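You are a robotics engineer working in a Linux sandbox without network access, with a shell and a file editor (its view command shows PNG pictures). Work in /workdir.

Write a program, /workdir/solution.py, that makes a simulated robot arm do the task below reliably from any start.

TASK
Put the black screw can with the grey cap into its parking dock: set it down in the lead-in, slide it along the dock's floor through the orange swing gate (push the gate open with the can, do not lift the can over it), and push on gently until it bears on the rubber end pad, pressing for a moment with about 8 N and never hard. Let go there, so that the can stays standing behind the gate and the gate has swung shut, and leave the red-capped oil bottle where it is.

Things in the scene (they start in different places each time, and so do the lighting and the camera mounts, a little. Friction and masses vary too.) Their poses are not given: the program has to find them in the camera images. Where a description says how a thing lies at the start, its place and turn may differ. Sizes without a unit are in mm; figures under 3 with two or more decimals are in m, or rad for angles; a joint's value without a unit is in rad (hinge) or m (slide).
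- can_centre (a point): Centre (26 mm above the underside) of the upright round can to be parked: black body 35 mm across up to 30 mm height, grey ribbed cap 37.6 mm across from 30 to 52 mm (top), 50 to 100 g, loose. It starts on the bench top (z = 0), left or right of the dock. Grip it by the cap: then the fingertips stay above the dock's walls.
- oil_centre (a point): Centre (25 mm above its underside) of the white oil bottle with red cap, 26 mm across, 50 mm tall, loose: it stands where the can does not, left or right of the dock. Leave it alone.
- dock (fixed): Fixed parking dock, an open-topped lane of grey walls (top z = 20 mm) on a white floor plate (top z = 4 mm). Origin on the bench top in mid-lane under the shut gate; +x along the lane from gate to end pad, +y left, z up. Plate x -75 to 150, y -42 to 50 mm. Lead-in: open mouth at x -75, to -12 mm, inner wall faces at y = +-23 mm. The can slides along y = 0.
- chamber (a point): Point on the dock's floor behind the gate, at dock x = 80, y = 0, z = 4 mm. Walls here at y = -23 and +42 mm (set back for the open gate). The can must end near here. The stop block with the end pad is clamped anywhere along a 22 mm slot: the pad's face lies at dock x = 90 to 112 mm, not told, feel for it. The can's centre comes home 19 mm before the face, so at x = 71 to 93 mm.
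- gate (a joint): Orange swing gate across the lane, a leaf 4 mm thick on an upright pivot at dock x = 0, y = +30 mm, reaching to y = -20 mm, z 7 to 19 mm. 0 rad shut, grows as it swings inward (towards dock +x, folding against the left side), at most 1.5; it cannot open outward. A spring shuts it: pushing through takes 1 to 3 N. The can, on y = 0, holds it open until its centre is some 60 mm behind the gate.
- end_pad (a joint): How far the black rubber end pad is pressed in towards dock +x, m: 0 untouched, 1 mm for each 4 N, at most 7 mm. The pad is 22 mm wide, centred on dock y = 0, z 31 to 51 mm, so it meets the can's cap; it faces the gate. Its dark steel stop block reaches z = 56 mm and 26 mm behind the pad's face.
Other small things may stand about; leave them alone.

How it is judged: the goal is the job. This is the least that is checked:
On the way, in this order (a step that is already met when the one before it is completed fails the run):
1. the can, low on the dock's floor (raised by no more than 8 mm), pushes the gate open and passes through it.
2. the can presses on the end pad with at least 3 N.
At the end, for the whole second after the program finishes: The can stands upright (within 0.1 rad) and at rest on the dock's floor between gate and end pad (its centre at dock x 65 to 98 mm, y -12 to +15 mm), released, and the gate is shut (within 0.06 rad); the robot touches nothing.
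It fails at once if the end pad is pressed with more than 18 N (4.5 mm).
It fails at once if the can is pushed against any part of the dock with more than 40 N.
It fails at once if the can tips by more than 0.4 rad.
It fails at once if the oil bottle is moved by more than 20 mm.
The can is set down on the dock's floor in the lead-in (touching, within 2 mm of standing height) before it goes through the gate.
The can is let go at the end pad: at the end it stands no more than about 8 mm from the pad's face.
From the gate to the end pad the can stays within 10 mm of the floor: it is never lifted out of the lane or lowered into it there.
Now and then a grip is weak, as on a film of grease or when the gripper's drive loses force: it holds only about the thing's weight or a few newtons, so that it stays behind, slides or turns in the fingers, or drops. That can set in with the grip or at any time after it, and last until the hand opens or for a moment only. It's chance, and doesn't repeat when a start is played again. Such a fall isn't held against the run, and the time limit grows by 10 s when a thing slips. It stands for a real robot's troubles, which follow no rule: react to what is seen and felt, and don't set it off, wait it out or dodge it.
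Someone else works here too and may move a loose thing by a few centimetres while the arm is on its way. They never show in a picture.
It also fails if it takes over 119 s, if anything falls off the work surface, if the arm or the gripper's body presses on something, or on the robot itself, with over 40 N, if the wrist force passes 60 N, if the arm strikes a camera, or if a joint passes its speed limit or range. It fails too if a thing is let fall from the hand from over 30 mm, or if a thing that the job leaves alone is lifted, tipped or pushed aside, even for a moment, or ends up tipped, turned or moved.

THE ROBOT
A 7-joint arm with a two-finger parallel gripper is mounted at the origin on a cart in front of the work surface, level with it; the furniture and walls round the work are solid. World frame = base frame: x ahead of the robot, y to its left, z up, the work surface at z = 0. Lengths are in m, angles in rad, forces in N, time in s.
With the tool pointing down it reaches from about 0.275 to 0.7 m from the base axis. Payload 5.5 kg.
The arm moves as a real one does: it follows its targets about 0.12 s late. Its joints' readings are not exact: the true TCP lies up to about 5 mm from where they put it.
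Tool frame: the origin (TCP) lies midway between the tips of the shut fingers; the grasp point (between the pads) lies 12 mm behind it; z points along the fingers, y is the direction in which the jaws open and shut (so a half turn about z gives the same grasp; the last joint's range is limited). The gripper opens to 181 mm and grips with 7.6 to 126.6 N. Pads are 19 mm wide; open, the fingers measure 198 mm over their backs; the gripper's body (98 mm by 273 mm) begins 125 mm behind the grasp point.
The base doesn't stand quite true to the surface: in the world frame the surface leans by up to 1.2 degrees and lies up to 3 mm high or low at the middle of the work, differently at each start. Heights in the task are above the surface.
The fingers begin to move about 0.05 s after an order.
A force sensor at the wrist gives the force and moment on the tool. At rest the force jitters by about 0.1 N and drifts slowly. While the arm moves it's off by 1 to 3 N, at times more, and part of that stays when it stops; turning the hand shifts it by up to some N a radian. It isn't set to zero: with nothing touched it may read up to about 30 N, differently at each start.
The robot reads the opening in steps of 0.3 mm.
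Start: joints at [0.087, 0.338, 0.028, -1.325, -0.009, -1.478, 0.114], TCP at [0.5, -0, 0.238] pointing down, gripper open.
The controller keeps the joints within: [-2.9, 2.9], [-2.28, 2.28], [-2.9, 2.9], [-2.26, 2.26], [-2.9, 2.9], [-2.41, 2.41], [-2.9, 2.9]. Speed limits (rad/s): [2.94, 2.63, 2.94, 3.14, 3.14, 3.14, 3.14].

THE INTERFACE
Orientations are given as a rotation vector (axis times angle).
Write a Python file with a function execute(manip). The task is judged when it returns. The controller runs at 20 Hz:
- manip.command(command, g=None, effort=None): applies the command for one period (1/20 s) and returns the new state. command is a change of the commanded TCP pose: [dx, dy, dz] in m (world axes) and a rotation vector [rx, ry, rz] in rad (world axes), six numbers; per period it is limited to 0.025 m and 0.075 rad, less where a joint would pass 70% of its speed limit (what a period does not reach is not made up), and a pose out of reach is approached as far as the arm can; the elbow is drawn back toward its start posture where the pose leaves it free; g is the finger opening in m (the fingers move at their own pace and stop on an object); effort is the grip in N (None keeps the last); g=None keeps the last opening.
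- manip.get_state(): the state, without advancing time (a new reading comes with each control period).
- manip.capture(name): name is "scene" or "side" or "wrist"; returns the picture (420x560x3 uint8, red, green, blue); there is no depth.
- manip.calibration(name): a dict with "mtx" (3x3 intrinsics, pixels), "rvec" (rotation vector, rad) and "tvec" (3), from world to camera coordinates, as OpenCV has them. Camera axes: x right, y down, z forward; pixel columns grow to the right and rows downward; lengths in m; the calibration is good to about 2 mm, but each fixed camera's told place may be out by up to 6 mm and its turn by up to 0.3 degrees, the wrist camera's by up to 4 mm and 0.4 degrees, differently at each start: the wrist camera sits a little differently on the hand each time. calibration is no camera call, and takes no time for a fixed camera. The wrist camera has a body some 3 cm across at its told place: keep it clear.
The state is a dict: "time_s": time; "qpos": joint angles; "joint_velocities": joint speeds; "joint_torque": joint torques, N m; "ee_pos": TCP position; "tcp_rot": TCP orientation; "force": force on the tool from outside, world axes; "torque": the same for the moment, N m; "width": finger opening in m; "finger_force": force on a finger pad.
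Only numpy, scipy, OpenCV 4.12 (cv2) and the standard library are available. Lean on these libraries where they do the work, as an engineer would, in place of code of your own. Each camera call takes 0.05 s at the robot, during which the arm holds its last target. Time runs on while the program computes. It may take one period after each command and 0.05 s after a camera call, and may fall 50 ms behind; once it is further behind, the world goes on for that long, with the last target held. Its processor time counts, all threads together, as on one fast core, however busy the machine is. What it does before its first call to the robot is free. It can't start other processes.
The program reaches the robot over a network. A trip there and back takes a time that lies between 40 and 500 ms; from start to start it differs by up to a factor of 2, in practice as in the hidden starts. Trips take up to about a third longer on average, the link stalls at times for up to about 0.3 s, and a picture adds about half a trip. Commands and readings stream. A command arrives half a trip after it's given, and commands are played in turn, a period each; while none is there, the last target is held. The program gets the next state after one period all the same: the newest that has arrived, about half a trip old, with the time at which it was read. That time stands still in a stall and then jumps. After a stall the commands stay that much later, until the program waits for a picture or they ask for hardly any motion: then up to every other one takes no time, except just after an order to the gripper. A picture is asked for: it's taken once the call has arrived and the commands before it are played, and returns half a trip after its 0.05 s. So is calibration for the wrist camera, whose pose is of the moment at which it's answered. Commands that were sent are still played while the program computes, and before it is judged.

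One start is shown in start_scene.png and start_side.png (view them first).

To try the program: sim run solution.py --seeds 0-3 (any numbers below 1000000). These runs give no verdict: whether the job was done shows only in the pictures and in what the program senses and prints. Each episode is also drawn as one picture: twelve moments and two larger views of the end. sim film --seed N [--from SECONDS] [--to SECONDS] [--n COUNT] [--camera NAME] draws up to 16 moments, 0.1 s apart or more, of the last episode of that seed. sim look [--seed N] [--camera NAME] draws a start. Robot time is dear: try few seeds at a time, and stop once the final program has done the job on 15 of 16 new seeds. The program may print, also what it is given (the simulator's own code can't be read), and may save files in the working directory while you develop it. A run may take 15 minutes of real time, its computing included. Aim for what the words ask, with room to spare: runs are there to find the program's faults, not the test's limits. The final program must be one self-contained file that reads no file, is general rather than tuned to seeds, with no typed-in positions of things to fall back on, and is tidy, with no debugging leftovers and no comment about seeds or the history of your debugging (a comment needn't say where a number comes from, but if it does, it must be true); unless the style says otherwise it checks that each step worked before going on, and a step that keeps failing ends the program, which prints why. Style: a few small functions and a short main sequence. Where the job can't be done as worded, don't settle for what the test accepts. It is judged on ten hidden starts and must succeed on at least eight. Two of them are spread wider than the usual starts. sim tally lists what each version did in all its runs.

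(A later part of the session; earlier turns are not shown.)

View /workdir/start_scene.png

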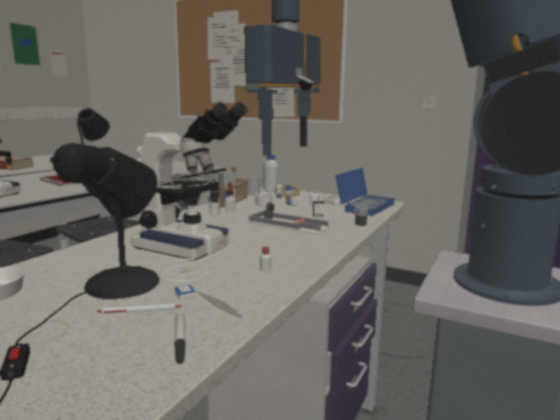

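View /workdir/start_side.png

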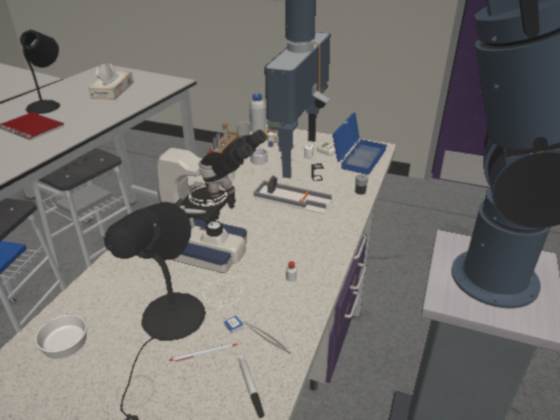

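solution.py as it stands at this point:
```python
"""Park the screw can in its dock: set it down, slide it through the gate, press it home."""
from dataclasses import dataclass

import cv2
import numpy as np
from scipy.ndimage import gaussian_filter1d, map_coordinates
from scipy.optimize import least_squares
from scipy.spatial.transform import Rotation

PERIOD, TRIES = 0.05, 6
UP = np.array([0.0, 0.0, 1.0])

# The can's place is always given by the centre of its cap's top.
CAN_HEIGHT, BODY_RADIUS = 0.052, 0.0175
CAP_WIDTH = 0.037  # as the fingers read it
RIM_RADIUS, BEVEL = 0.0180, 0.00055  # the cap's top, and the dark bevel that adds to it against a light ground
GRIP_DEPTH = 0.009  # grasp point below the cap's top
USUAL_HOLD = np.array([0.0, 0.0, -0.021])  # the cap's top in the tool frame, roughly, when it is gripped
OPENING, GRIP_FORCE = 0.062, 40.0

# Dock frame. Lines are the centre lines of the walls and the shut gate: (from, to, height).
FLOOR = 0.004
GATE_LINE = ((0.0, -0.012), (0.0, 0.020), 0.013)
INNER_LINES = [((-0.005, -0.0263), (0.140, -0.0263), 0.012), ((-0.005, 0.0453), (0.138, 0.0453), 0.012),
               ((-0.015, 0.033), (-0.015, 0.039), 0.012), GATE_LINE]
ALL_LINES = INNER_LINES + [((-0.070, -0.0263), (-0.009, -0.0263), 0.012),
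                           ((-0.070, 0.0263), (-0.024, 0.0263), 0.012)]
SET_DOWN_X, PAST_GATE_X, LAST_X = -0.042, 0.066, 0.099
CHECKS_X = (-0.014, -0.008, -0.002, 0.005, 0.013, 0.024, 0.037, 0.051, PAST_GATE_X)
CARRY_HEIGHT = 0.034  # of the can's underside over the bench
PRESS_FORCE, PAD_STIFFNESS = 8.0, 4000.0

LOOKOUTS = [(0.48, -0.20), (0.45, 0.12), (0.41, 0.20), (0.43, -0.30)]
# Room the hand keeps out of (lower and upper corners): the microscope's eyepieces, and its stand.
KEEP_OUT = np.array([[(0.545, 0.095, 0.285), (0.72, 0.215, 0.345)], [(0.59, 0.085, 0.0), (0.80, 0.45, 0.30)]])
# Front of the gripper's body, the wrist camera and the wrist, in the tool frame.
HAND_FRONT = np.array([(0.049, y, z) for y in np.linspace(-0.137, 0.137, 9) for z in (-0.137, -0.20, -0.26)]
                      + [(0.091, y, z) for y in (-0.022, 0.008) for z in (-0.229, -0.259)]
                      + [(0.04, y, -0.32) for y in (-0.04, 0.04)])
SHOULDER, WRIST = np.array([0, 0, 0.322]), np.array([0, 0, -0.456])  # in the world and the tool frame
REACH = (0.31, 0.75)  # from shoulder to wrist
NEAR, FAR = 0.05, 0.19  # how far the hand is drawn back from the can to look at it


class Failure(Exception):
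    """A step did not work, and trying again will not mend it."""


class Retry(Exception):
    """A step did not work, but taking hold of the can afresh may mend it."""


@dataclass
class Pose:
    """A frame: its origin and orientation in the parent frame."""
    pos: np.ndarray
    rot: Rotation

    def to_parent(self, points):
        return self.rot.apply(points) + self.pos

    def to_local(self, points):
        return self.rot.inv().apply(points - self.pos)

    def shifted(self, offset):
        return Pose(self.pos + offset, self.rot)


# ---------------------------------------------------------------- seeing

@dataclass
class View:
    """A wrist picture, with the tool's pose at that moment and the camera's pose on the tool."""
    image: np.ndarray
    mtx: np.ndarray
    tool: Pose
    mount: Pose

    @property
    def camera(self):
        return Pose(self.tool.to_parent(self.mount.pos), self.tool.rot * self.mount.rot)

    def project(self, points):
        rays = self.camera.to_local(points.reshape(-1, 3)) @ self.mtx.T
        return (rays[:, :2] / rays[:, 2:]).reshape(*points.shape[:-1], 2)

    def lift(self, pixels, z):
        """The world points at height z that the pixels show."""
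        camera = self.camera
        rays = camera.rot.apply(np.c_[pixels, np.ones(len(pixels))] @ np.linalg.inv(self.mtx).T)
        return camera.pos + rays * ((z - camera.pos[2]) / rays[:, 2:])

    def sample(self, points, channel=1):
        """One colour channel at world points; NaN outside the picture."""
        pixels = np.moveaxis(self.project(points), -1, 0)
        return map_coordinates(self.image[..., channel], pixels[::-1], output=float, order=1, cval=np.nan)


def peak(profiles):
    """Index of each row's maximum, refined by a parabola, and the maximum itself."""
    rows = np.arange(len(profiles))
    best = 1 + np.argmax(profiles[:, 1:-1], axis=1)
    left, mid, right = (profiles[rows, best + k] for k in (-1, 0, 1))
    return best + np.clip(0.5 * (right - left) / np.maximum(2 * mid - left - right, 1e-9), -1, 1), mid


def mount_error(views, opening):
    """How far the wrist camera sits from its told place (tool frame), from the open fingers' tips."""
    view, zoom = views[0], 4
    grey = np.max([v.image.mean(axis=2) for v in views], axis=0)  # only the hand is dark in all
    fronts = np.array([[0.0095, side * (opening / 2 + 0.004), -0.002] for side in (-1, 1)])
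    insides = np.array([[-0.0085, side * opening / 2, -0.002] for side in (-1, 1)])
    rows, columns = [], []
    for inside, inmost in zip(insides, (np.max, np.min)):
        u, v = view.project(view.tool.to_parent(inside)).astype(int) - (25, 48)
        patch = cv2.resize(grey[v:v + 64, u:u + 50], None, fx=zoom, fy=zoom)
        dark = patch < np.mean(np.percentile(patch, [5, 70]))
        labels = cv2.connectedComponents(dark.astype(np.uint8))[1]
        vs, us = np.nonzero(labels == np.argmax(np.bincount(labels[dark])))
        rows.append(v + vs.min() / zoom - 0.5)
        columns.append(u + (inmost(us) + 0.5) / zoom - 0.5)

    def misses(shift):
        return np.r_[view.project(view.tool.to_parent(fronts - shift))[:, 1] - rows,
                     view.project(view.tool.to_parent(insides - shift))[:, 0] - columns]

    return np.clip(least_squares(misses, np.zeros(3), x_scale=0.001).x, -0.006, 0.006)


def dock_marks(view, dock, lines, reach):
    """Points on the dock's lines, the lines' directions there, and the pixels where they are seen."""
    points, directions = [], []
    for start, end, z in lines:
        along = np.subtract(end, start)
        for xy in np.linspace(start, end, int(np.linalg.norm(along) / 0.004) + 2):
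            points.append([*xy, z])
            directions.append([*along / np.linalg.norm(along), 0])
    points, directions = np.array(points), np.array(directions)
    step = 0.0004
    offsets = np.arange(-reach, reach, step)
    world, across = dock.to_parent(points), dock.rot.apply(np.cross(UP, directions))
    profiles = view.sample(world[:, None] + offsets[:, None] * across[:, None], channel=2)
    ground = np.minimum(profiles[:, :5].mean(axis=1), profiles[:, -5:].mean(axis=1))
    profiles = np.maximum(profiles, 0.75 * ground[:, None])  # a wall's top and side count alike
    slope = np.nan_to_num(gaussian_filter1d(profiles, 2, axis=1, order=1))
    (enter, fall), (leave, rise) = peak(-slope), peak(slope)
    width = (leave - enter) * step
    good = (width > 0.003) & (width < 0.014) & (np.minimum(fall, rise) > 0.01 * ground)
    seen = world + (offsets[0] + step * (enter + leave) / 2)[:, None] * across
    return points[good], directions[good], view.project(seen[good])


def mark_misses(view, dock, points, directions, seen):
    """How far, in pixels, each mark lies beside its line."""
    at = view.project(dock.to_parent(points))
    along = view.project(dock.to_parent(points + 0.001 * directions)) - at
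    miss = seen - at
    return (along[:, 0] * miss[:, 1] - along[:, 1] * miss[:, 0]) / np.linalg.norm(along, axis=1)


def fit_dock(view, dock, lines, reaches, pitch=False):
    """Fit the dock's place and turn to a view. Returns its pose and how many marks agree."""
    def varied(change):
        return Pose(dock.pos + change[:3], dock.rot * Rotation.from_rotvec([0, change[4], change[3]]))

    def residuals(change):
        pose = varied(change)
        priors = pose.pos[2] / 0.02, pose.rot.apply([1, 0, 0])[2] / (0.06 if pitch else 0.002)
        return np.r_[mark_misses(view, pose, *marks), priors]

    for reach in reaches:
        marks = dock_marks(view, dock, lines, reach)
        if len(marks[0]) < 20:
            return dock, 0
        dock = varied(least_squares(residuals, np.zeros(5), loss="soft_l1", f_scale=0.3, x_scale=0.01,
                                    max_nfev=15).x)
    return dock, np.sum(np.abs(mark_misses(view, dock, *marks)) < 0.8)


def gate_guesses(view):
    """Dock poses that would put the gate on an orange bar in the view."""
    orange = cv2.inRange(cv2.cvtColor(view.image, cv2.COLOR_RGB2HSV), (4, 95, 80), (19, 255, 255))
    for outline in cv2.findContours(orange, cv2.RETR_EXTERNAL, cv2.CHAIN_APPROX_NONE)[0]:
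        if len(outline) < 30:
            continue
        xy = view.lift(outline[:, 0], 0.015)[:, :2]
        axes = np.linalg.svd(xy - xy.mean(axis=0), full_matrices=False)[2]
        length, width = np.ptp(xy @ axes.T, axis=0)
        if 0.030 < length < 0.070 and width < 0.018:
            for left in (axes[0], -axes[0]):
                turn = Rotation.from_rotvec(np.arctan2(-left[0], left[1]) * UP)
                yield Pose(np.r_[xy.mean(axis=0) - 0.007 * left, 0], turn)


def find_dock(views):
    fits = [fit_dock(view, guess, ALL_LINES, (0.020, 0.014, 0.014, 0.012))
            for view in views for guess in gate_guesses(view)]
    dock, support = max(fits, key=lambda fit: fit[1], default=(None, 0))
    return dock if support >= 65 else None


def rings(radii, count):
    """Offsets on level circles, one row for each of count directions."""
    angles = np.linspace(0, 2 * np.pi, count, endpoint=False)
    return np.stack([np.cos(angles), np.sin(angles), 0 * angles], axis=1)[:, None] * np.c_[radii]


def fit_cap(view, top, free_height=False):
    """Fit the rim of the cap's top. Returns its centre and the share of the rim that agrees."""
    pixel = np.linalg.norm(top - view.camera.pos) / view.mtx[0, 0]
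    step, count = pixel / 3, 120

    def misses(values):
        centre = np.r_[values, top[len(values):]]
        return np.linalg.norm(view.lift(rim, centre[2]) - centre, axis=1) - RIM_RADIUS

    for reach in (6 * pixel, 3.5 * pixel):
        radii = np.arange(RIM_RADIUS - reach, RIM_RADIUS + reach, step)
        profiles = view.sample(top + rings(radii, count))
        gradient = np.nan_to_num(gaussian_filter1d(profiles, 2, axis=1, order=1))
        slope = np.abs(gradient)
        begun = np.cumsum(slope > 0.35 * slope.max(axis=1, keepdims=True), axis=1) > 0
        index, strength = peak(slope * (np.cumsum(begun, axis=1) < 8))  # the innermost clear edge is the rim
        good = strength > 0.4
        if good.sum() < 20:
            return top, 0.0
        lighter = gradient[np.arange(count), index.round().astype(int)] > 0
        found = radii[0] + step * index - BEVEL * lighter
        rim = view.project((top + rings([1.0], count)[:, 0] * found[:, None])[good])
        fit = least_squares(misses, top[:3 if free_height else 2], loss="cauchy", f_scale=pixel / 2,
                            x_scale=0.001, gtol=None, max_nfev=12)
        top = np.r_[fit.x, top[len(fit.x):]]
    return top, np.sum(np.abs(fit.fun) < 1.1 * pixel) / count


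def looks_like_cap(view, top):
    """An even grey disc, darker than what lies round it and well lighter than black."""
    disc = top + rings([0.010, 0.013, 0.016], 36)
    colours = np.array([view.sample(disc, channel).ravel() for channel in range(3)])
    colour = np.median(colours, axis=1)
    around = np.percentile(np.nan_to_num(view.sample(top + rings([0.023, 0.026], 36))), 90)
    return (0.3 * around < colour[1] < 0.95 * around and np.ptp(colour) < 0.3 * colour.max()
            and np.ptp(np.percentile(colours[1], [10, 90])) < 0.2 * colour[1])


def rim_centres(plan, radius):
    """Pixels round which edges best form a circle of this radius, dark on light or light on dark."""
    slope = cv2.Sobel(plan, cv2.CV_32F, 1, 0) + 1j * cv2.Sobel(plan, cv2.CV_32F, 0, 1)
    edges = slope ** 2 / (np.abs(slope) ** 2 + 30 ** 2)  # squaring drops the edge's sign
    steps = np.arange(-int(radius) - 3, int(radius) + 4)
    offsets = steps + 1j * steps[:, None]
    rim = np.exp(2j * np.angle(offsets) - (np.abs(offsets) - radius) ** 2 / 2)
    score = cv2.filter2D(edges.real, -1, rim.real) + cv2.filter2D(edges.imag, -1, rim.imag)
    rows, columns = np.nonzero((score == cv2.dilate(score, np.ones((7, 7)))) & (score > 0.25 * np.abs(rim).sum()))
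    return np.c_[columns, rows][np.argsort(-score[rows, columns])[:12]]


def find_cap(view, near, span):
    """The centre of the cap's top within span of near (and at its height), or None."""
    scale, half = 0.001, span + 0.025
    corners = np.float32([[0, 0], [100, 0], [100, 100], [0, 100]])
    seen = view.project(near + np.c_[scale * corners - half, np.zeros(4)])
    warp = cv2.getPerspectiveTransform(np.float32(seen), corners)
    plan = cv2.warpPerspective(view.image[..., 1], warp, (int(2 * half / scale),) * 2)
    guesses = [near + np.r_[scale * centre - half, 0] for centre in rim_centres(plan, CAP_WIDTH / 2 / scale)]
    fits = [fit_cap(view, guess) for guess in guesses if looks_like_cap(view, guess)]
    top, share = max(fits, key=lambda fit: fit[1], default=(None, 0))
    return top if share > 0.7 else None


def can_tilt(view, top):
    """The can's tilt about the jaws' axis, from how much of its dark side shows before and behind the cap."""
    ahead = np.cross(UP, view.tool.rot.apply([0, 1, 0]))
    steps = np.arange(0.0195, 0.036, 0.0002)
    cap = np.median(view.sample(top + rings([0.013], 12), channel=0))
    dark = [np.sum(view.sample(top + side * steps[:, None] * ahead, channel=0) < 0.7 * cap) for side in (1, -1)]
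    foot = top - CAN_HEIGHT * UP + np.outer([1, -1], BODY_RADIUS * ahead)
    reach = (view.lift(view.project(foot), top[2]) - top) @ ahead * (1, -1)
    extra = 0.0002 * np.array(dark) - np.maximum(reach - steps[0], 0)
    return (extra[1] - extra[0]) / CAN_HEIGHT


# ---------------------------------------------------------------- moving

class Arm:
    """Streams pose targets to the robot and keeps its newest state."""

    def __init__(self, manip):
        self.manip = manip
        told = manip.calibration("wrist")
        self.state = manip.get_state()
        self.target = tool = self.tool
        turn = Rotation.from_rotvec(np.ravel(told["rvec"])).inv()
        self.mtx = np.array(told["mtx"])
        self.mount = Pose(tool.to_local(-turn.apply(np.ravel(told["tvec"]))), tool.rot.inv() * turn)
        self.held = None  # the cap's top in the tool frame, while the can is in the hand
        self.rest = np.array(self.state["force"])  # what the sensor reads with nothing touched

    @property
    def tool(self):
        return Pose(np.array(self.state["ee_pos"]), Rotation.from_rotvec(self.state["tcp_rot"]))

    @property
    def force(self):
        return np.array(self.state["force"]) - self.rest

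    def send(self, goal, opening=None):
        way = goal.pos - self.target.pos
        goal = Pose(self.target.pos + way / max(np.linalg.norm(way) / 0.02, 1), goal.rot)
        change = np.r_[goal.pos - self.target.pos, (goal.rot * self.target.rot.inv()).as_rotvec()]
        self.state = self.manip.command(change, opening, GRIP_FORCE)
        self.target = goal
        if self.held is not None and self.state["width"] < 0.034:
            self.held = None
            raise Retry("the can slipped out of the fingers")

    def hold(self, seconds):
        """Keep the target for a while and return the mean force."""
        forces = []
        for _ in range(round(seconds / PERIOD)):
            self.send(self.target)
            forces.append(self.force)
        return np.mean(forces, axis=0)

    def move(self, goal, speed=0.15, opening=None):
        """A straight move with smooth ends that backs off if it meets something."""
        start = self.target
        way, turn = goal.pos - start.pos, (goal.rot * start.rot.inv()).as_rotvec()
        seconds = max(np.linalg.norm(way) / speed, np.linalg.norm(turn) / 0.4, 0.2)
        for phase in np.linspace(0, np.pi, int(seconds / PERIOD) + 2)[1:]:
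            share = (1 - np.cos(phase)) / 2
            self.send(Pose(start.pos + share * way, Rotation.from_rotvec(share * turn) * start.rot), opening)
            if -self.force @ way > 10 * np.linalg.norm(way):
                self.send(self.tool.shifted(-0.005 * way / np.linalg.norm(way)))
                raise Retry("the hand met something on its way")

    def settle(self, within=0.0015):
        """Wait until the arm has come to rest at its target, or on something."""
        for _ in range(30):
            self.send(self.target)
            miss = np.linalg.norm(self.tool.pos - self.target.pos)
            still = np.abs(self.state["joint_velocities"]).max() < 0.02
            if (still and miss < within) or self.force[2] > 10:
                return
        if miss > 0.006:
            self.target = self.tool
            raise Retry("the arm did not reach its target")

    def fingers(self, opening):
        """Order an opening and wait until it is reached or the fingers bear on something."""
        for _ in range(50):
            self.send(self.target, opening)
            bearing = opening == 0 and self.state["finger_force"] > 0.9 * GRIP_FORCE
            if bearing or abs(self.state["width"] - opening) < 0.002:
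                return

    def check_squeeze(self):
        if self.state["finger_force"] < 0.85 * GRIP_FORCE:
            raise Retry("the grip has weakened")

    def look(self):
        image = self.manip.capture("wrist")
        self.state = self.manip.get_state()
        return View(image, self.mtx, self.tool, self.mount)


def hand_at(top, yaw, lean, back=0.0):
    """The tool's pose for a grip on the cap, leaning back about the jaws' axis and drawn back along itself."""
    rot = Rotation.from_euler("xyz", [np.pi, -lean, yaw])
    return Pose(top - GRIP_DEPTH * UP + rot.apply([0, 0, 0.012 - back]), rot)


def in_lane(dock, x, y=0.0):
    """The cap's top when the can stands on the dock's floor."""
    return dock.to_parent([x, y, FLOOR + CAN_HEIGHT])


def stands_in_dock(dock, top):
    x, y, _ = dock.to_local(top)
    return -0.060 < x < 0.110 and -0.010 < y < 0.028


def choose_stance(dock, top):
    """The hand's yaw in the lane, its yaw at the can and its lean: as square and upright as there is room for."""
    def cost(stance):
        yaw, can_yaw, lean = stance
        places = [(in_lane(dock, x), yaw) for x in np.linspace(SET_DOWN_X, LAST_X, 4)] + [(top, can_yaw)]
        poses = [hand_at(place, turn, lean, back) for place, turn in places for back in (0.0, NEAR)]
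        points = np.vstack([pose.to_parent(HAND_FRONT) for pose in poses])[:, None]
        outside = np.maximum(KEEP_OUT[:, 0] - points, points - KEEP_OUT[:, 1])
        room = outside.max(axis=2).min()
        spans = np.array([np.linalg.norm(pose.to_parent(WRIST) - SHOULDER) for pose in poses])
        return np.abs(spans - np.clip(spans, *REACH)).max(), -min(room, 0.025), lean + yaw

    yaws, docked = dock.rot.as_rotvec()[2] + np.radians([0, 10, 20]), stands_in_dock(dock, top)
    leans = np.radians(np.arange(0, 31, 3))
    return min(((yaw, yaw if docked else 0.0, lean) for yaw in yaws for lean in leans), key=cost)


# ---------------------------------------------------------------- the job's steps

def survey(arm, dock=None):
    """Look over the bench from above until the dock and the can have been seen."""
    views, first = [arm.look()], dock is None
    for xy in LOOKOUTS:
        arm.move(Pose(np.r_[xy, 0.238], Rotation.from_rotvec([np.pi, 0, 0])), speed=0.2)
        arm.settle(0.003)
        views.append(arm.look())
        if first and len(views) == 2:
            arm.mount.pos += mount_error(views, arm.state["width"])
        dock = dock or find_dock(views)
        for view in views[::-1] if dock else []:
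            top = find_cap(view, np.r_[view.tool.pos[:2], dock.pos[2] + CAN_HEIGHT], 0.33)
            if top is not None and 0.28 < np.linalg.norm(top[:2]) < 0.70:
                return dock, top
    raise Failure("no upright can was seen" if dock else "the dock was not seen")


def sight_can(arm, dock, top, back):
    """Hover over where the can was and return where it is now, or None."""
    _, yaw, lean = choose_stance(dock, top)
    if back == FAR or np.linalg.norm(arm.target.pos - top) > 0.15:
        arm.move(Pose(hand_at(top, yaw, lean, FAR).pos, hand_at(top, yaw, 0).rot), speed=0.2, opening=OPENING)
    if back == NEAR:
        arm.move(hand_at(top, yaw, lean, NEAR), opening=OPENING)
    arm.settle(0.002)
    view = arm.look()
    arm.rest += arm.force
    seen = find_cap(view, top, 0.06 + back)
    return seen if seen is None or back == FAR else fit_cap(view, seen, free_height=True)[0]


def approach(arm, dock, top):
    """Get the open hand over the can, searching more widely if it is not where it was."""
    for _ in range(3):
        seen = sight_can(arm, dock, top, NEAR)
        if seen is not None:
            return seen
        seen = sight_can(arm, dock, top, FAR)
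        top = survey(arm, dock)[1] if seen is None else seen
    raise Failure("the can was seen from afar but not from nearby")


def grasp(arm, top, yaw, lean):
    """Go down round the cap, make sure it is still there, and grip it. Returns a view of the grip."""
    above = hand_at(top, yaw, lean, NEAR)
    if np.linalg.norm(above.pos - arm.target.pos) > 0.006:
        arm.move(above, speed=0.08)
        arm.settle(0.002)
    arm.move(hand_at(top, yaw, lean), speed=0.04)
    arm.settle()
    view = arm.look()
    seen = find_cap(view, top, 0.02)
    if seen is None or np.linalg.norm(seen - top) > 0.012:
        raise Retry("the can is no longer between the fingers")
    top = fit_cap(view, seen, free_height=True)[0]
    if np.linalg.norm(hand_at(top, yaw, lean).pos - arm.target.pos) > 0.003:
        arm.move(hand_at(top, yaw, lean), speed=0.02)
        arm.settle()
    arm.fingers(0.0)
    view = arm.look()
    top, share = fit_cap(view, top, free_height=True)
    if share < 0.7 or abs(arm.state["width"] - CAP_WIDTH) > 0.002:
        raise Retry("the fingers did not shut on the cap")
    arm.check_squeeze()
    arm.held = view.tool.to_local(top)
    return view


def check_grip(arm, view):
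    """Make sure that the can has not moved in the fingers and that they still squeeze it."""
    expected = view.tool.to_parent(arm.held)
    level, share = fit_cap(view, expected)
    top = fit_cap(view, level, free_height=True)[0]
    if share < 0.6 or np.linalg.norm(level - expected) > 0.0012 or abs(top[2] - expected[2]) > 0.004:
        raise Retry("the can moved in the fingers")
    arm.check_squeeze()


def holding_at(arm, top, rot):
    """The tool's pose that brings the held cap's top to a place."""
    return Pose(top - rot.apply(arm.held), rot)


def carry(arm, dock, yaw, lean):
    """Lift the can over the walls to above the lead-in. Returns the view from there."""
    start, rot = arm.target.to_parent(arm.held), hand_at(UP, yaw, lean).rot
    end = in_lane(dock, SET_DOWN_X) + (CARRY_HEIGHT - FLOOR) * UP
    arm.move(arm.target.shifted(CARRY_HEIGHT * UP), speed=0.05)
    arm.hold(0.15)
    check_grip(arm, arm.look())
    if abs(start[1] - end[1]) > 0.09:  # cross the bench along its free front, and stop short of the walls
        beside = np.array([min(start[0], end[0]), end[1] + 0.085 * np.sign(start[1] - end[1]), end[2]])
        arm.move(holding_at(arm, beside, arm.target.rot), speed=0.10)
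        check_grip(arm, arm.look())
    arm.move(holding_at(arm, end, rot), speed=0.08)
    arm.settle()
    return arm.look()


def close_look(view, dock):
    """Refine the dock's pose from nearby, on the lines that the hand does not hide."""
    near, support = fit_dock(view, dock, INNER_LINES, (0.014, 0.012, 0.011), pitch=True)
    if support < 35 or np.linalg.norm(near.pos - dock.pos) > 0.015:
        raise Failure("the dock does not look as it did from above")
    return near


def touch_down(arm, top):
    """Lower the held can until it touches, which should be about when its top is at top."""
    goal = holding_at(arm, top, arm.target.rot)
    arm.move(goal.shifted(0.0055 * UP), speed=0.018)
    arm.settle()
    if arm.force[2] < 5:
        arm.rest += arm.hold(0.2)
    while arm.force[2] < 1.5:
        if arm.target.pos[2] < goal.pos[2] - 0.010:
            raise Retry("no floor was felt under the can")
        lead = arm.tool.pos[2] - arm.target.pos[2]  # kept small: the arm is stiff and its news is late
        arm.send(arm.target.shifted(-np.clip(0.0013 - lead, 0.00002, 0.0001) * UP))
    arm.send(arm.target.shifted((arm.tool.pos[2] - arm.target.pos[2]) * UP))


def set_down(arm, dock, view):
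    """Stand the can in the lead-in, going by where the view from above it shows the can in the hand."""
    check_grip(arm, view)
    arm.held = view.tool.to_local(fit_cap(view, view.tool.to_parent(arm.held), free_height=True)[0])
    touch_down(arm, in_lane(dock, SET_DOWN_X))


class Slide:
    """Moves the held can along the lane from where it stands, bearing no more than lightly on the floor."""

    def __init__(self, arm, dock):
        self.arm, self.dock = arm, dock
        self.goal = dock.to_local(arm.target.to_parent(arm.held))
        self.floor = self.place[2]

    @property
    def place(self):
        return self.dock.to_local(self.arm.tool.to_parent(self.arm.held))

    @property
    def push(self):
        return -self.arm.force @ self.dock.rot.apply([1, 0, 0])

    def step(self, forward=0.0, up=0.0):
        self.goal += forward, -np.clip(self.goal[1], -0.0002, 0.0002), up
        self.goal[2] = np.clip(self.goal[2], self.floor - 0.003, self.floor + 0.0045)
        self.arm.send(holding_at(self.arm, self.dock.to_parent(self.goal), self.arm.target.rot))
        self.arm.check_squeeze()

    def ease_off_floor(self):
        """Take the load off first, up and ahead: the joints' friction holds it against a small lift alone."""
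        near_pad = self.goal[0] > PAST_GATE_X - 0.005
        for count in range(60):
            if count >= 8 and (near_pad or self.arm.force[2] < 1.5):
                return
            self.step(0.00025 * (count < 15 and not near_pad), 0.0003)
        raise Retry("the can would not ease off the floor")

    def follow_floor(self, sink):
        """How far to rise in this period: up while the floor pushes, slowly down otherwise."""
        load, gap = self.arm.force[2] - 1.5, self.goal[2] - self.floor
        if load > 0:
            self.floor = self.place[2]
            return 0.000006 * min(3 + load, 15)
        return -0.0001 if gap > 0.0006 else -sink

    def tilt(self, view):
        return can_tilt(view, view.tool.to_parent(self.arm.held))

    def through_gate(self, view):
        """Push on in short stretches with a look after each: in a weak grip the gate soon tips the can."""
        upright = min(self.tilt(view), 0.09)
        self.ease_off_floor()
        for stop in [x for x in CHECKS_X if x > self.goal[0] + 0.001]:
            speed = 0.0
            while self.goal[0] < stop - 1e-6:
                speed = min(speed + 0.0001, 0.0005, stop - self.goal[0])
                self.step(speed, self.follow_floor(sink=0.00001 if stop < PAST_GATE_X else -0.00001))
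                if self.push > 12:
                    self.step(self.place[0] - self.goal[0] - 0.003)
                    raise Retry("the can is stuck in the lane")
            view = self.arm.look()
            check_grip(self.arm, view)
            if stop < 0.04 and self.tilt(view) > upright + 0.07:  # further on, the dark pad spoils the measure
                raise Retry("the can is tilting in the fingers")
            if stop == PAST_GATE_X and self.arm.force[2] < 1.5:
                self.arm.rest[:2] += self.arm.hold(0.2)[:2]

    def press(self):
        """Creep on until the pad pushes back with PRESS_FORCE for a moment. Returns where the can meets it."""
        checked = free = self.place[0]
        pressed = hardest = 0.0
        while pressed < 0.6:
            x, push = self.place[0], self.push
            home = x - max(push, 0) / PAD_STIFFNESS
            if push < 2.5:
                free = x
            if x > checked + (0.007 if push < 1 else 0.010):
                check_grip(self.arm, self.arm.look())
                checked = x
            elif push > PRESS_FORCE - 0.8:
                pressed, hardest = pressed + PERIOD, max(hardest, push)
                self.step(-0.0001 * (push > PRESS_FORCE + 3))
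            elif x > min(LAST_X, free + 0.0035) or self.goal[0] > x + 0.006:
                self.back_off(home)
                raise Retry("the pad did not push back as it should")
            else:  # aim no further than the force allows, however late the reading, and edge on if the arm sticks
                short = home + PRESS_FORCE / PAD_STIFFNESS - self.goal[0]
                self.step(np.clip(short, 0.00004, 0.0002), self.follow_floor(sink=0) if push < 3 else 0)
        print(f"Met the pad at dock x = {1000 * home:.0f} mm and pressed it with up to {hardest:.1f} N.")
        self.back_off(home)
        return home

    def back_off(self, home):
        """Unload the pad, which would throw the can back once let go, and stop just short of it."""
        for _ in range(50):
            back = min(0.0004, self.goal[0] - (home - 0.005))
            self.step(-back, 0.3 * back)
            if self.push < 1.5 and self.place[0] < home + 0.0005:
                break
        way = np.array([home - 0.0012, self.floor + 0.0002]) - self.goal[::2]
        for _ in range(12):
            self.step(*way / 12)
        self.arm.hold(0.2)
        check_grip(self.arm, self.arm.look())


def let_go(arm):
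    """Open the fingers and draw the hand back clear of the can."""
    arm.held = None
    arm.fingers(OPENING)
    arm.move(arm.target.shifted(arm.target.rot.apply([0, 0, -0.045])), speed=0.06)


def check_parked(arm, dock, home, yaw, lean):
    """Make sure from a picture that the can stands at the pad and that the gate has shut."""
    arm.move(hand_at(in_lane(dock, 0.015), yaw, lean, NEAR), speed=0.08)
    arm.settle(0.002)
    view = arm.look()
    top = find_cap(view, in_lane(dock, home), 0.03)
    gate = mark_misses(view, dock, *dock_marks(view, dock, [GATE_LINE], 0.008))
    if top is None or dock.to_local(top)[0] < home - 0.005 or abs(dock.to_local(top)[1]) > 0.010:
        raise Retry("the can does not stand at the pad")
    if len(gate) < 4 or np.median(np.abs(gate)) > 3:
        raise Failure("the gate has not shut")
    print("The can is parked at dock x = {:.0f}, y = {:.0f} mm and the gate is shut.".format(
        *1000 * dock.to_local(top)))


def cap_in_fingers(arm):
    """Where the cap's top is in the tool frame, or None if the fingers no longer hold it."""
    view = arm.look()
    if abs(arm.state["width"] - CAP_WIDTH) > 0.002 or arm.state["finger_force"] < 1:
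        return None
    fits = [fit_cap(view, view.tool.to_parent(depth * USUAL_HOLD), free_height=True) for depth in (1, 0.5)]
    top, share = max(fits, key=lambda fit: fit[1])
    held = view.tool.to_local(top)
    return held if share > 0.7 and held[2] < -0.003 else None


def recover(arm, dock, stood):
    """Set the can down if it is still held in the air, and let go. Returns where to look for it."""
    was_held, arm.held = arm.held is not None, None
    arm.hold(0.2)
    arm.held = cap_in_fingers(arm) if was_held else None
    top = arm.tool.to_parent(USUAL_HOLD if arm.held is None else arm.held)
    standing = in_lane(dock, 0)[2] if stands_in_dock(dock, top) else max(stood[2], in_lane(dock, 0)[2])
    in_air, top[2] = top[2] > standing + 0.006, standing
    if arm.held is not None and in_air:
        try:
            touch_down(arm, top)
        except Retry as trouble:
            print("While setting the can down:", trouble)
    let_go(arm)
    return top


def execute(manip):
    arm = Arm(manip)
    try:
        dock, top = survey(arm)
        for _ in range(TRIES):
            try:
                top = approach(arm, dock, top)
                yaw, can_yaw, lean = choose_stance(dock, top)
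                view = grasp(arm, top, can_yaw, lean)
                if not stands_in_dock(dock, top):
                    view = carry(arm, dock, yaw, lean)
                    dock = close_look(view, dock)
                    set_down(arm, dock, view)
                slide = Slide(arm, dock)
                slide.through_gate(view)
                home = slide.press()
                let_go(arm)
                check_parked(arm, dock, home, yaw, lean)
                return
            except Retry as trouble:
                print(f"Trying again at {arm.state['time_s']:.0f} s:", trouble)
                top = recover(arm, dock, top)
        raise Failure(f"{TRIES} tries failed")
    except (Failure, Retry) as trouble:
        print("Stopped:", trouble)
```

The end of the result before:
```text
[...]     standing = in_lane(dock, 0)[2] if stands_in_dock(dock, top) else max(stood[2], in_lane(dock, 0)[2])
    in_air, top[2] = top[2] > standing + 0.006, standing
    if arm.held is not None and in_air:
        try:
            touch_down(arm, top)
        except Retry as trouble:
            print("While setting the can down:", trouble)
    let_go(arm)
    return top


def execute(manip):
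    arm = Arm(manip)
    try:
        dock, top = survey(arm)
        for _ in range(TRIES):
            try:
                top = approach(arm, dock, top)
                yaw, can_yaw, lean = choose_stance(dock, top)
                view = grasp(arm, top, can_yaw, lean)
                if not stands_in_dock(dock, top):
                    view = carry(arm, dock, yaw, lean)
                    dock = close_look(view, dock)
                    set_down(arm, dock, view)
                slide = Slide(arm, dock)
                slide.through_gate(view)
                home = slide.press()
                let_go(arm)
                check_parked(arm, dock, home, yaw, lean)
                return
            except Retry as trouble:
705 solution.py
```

```bash
cd /workdir; sed -i 's/^def in_lane(dock, x, y=0.0):/def in_lane(dock, x):/; s/dock.to_parent(\[x, y, FLOOR + CAN_HEIGHT\])/dock.to_parent([x, 0, FLOOR + CAN_HEIGHT])/' solution.py; sim run solution.py --seeds 200-207
```

```text
seed 200: ran (54.88 s, 0.26 s of it while the program computed)
  peaks (forces smoothed over 0.04 s; joint_speed as a share of its limit): {'wrist_N': 19.79, 'joint_speed': 0.22}
  printed:
    Met the pad at dock x = 80 mm and pressed it with up to 7.9 N.
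    The can is parked at dock x = 81, y = 0 mm and the gate is shut.
seed 201: ran (64.63 s, 0.28 s of it while the program computed)
  peaks (forces smoothed over 0.04 s; joint_speed as a share of its limit): {'wrist_N': 21.79, 'joint_speed': 0.36}
  printed:
    Met the pad at dock x = 87 mm and pressed it with up to 8.8 N.
    The can is parked at dock x = 86, y = -1 mm and the gate is shut.
seed 202: ran (74.4 s, 0.28 s of it while the program computed)
  peaks (forces smoothed over 0.04 s; joint_speed as a share of its limit): {'wrist_N': 23.24, 'joint_speed': 0.19}
  printed:
    Trying again at 13 s: the grip has weakened
    Met the pad at dock x = 86 mm and pressed it with up to 8.0 N.
    The can is parked at dock x = 87, y = -1 mm and the gate is shut.
seed 203: ran (54.44 s, 0.22 s of it while the program computed)
  peaks (forces smoothed over 0.04 s; joint_speed as a share of its limit): {'wrist_N': 9.8, 'joint_speed': 0.19}; upsets: ['can was moved 23 mm at 4.2 s']
  printed:
    Met the pad at dock x = 85 mm and pressed it with up to 8.1 N.
    The can is parked at dock x = 86, y = -0 mm and the gate is shut.
seed 204: ran (65.26 s, 0.21 s of it while the program computed)
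  peaks (forces smoothed over 0.04 s; joint_speed as a share of its limit): {'wrist_N': 18.61, 'joint_speed': 0.2}
  printed:
    Met the pad at dock x = 92 mm and pressed it with up to 8.1 N.
    The can is parked at dock x = 92, y = 1 mm and the gate is shut.
seed 205: ran (62.38 s, 0.19 s of it while the program computed)
  peaks (forces smoothed over 0.04 s; joint_speed as a share of its limit): {'wrist_N': 11.93, 'joint_speed': 0.23}; upsets: ['can was moved 21 mm at 5.1 s']
  printed:
    Met the pad at dock x = 82 mm and pressed it with up to 8.2 N.
    The can is parked at dock x = 83, y = 0 mm and the gate is shut.
seed 206: ran (59.82 s, 0.31 s of it while the program computed)
  peaks (forces smoothed over 0.04 s; joint_speed as a share of its limit): {'wrist_N': 22.09, 'joint_speed': 0.21}; upsets: ['can was moved 22 mm at 8.0 s']
  printed:
    Met the pad at dock x = 73 mm and pressed it with up to 7.9 N.
    The can is parked at dock x = 73, y = 0 mm and the gate is shut.
seed 207: ran (58.41 s, 0.25 s of it while the program computed)
  peaks (forces smoothed over 0.04 s; joint_speed as a share of its limit): {'wrist_N': 24.08, 'joint_speed': 0.23}; upsets: ['can was moved 16 mm at 4.7 s']
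  printed:
    Met the pad at dock x = 76 mm and pressed it with up to 8.0 N.
    The can is parked at dock x = 75, y = 0 mm and the gate is shut.
seed 200 drawn, picture: /workdir/pics/film_33_200.png
seed 201 drawn, picture: /workdir/pics/film_33_201.png
seed 202 drawn, picture: /workdir/pics/film_33_202.png
seed 203 drawn, picture: /workdir/pics/film_33_203.png
seed 204 drawn, picture: /workdir/pics/film_33_204.png
seed 205 drawn, picture: /workdir/pics/film_33_205.png
seed 206 drawn, picture: /workdir/pics/film_33_206.png
seed 207 drawn, picture: /workdir/pics/film_33_207.png
8 run
```

```bash
cd /workdir; sim run solution.py --seeds 208-215; python3 - <<'E'
import cv2,glob,numpy as np
im=[cv2.resize(cv2.imread(sorted(glob.glob(f'pics/film_*_{s}.png'))[-1])[675:1010,:600],None,fx=.75,fy=.75,interpolation=cv2.INTER_AREA) for s in range(200,216)]
cv2.imwrite('m1.png',np.vstack([np.hstack(im[i:i+4]) for i in range(0,16,4)]))
E
```

View /workdir/m1.png

```text
seed 208: ran (34.9 s, 1.0 s of it while the program computed)
  peaks (forces smoothed over 0.04 s; joint_speed as a share of its limit): {'wrist_N': 38.41, 'joint_speed': 0.36}
  printed:
    Trying again at 14 s: the hand met something on its way
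    Stopped: no upright can was seen
seed 209: ran (69.33 s, 0.26 s of it while the program computed)
  peaks (forces smoothed over 0.04 s; joint_speed as a share of its limit): {'wrist_N': 12.69, 'joint_speed': 0.7}
  printed:
    Met the pad at dock x = 84 mm and pressed it with up to 8.5 N.
    The can is parked at dock x = 82, y = 0 mm and the gate is shut.
seed 210: ran (57.58 s, 0.2 s of it while the program computed)
  peaks (forces smoothed over 0.04 s; joint_speed as a share of its limit): {'wrist_N': 13.0, 'joint_speed': 0.2}; upsets: ['can was moved 23 mm at 4.7 s']
  printed:
    Met the pad at dock x = 92 mm and pressed it with up to 7.9 N.
    The can is parked at dock x = 92, y = -0 mm and the gate is shut.
seed 211: ran (65.23 s, 0.3 s of it while the program computed)
  peaks (forces smoothed over 0.04 s; joint_speed as a share of its limit): {'wrist_N': 13.22, 'joint_speed': 0.23}; upsets: ['can was moved 22 mm at 8.6 s']
  printed:
    Met the pad at dock x = 86 mm and pressed it with up to 8.3 N.
    The can is parked at dock x = 85, y = -2 mm and the gate is shut.
seed 212: ran (70.15 s, 0.26 s of it while the program computed)
  peaks (forces smoothed over 0.04 s; joint_speed as a share of its limit): {'wrist_N': 20.24, 'joint_speed': 0.29}
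  printed:
    Met the pad at dock x = 89 mm and pressed it with up to 8.1 N.
    The can is parked at dock x = 89, y = -0 mm and the gate is shut.
seed 213: ran (55.83 s, 0.2 s of it while the program computed)
  peaks (forces smoothed over 0.04 s; joint_speed as a share of its limit): {'wrist_N': 17.51, 'joint_speed': 0.37}
  printed:
    Met the pad at dock x = 85 mm and pressed it with up to 8.2 N.
    The can is parked at dock x = 84, y = -1 mm and the gate is shut.
seed 214: ran (55.45 s, 0.25 s of it while the program computed)
  peaks (forces smoothed over 0.04 s; joint_speed as a share of its limit): {'wrist_N': 31.23, 'joint_speed': 0.45}; upsets: ['can was moved 24 mm at 4.3 s']
  printed:
    Met the pad at dock x = 83 mm and pressed it with up to 8.8 N.
    The can is parked at dock x = 80, y = 0 mm and the gate is shut.
seed 215: ran (65.43 s, 0.2 s of it while the program computed)
  peaks (forces smoothed over 0.04 s; joint_speed as a share of its limit): {'wrist_N': 14.11, 'joint_speed': 0.43}; upsets: ['can was moved 25 mm at 1.8 s']
  printed:
    Met the pad at dock x = 82 mm and pressed it with up to 8.1 N.
    The can is parked at dock x = 82, y = -1 mm and the gate is shut.
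seed 208 drawn, picture: /workdir/pics/film_41_208.png
seed 209 drawn, picture: /workdir/pics/film_41_209.png
seed 210 drawn, picture: /workdir/pics/film_41_210.png
seed 211 drawn, picture: /workdir/pics/film_41_211.png
seed 212 drawn, picture: /workdir/pics/film_41_212.png
seed 213 drawn, picture: /workdir/pics/film_41_213.png
seed 214 drawn, picture: /workdir/pics/film_41_214.png
seed 215 drawn, picture: /workdir/pics/film_41_215.png
8 run
```

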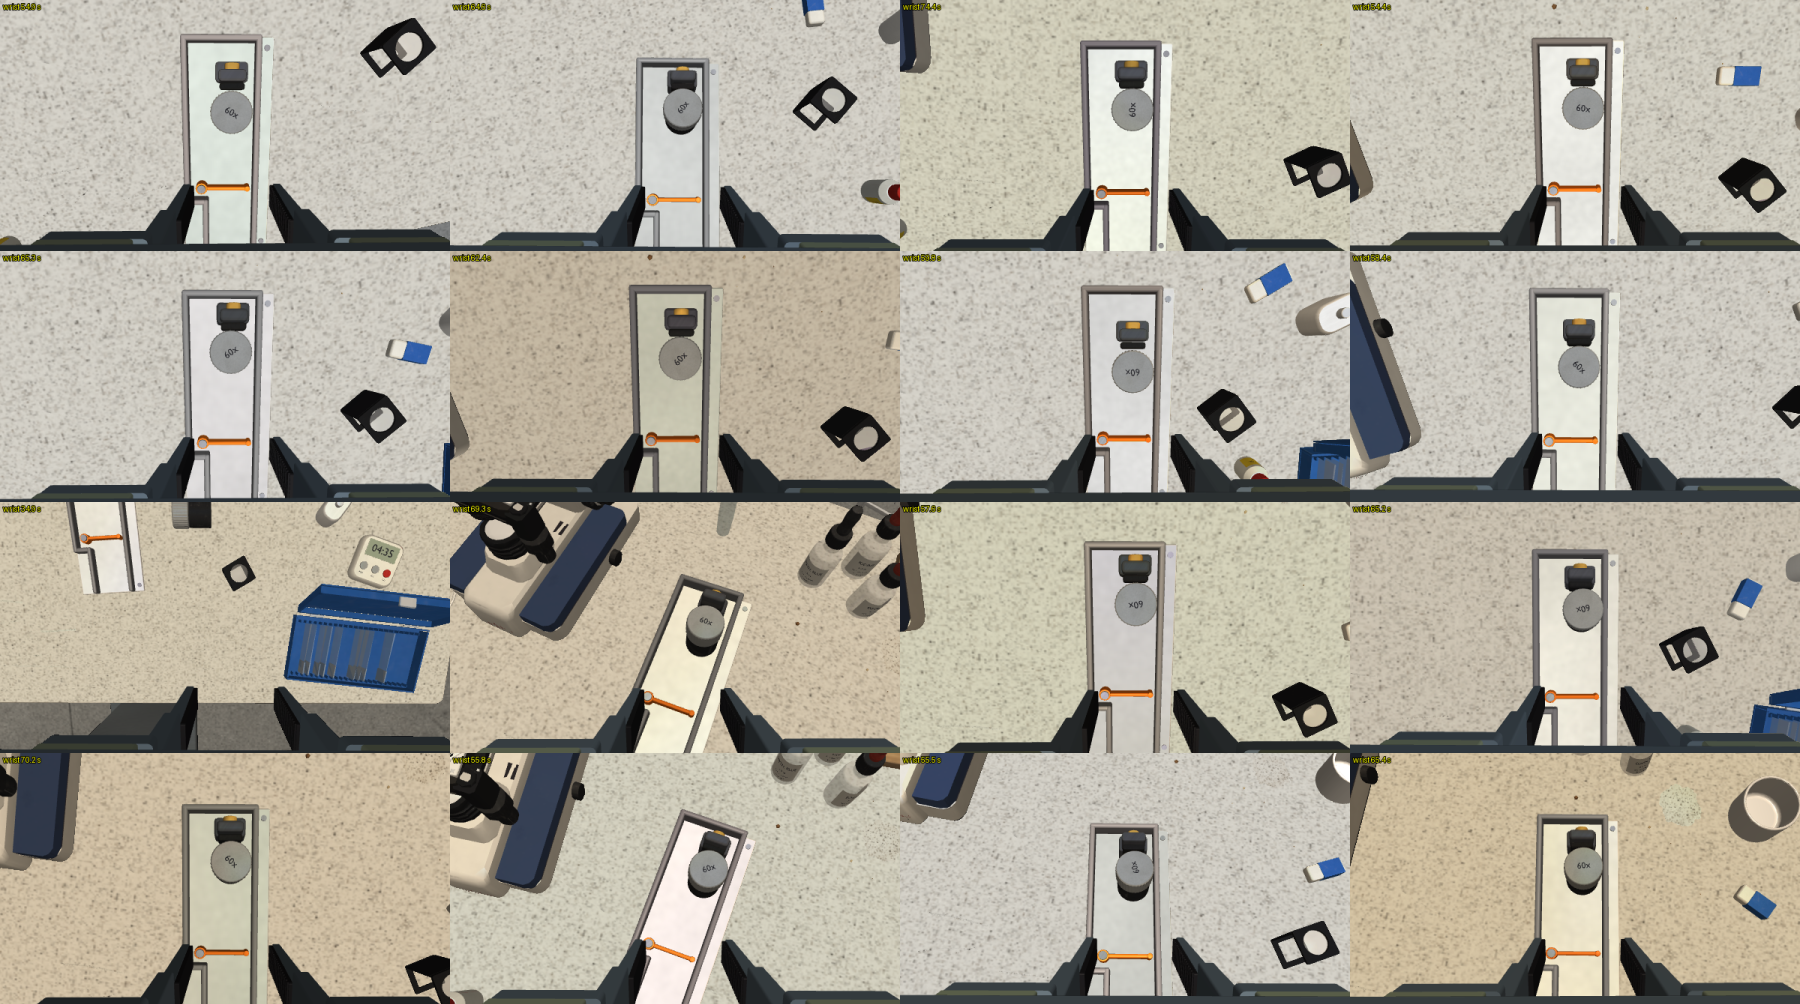

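```bash
cd /workdir; sim film --seed 208 --from 10.5 --to 16 --n 12 --camera wrist; sim film --seed 208 --from 10.5 --to 16 --n 12 --camera side; ls -t pics | head -3
```

```text
picture: /workdir/pics/part_1_208.png
picture: /workdir/pics/part_2_208.png
part_2_208.png
part_1_208.png
film_41_215.png
```

View /workdir/pics/part_1_208.png

View /workdir/pics/part_2_208.png

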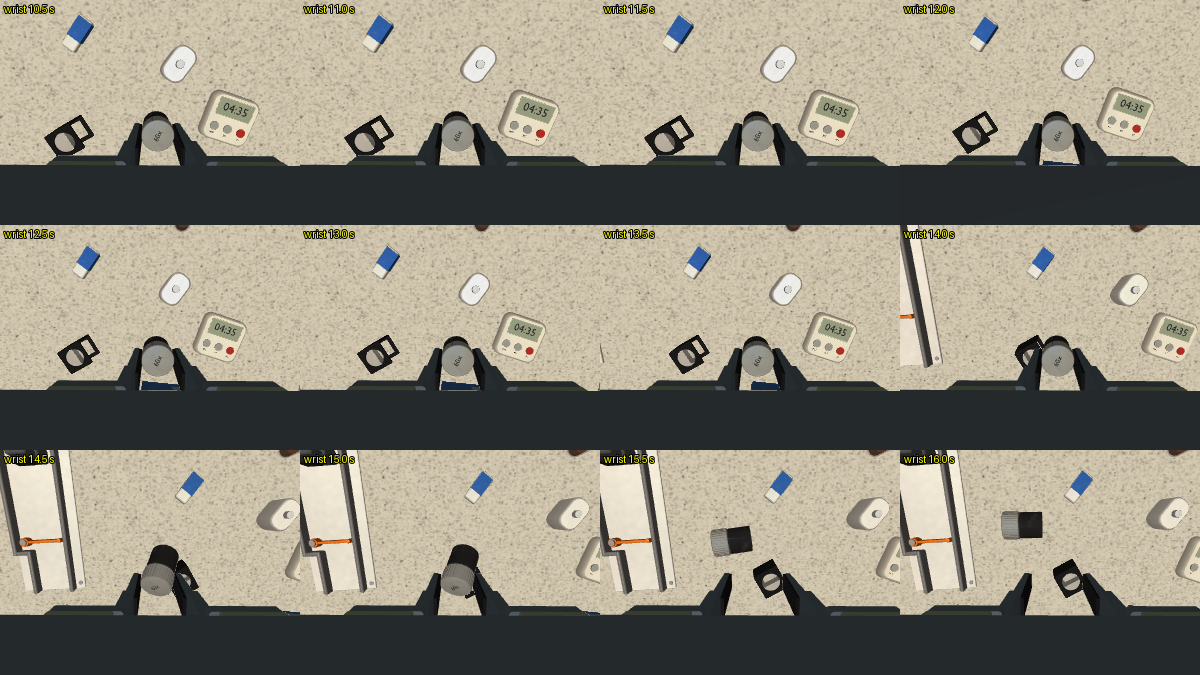

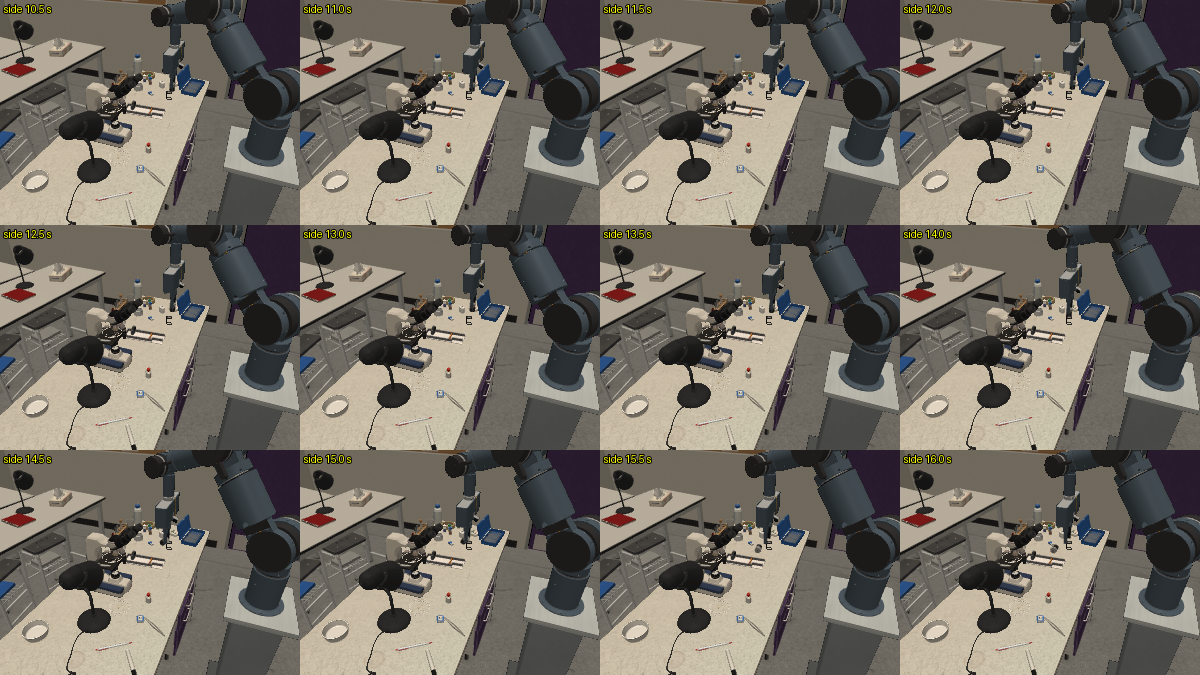

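```bash
cd /workdir; rm -f pics/look_* 2>/dev/null; for s in 208 $(seq 300 358); do sim look --seed $s --camera side | cut -d' ' -f2; done > lk.txt; python3 - <<'E'
import cv2,numpy as np
F=open('lk.txt').read().split(); im=[]
for s,f in zip([208]+list(range(300,359)),F):
    a=cv2.resize(cv2.imread(f)[110:320,220:400],None,fx=1,fy=1); cv2.putText(a,str(s),(2,12),0,.45,(0,255,255)); im.append(a)
cv2.imwrite('m1.png',np.vstack([np.hstack(im[i:i+10]) for i in range(0,60,10)]))
E
```

View /workdir/m1.png

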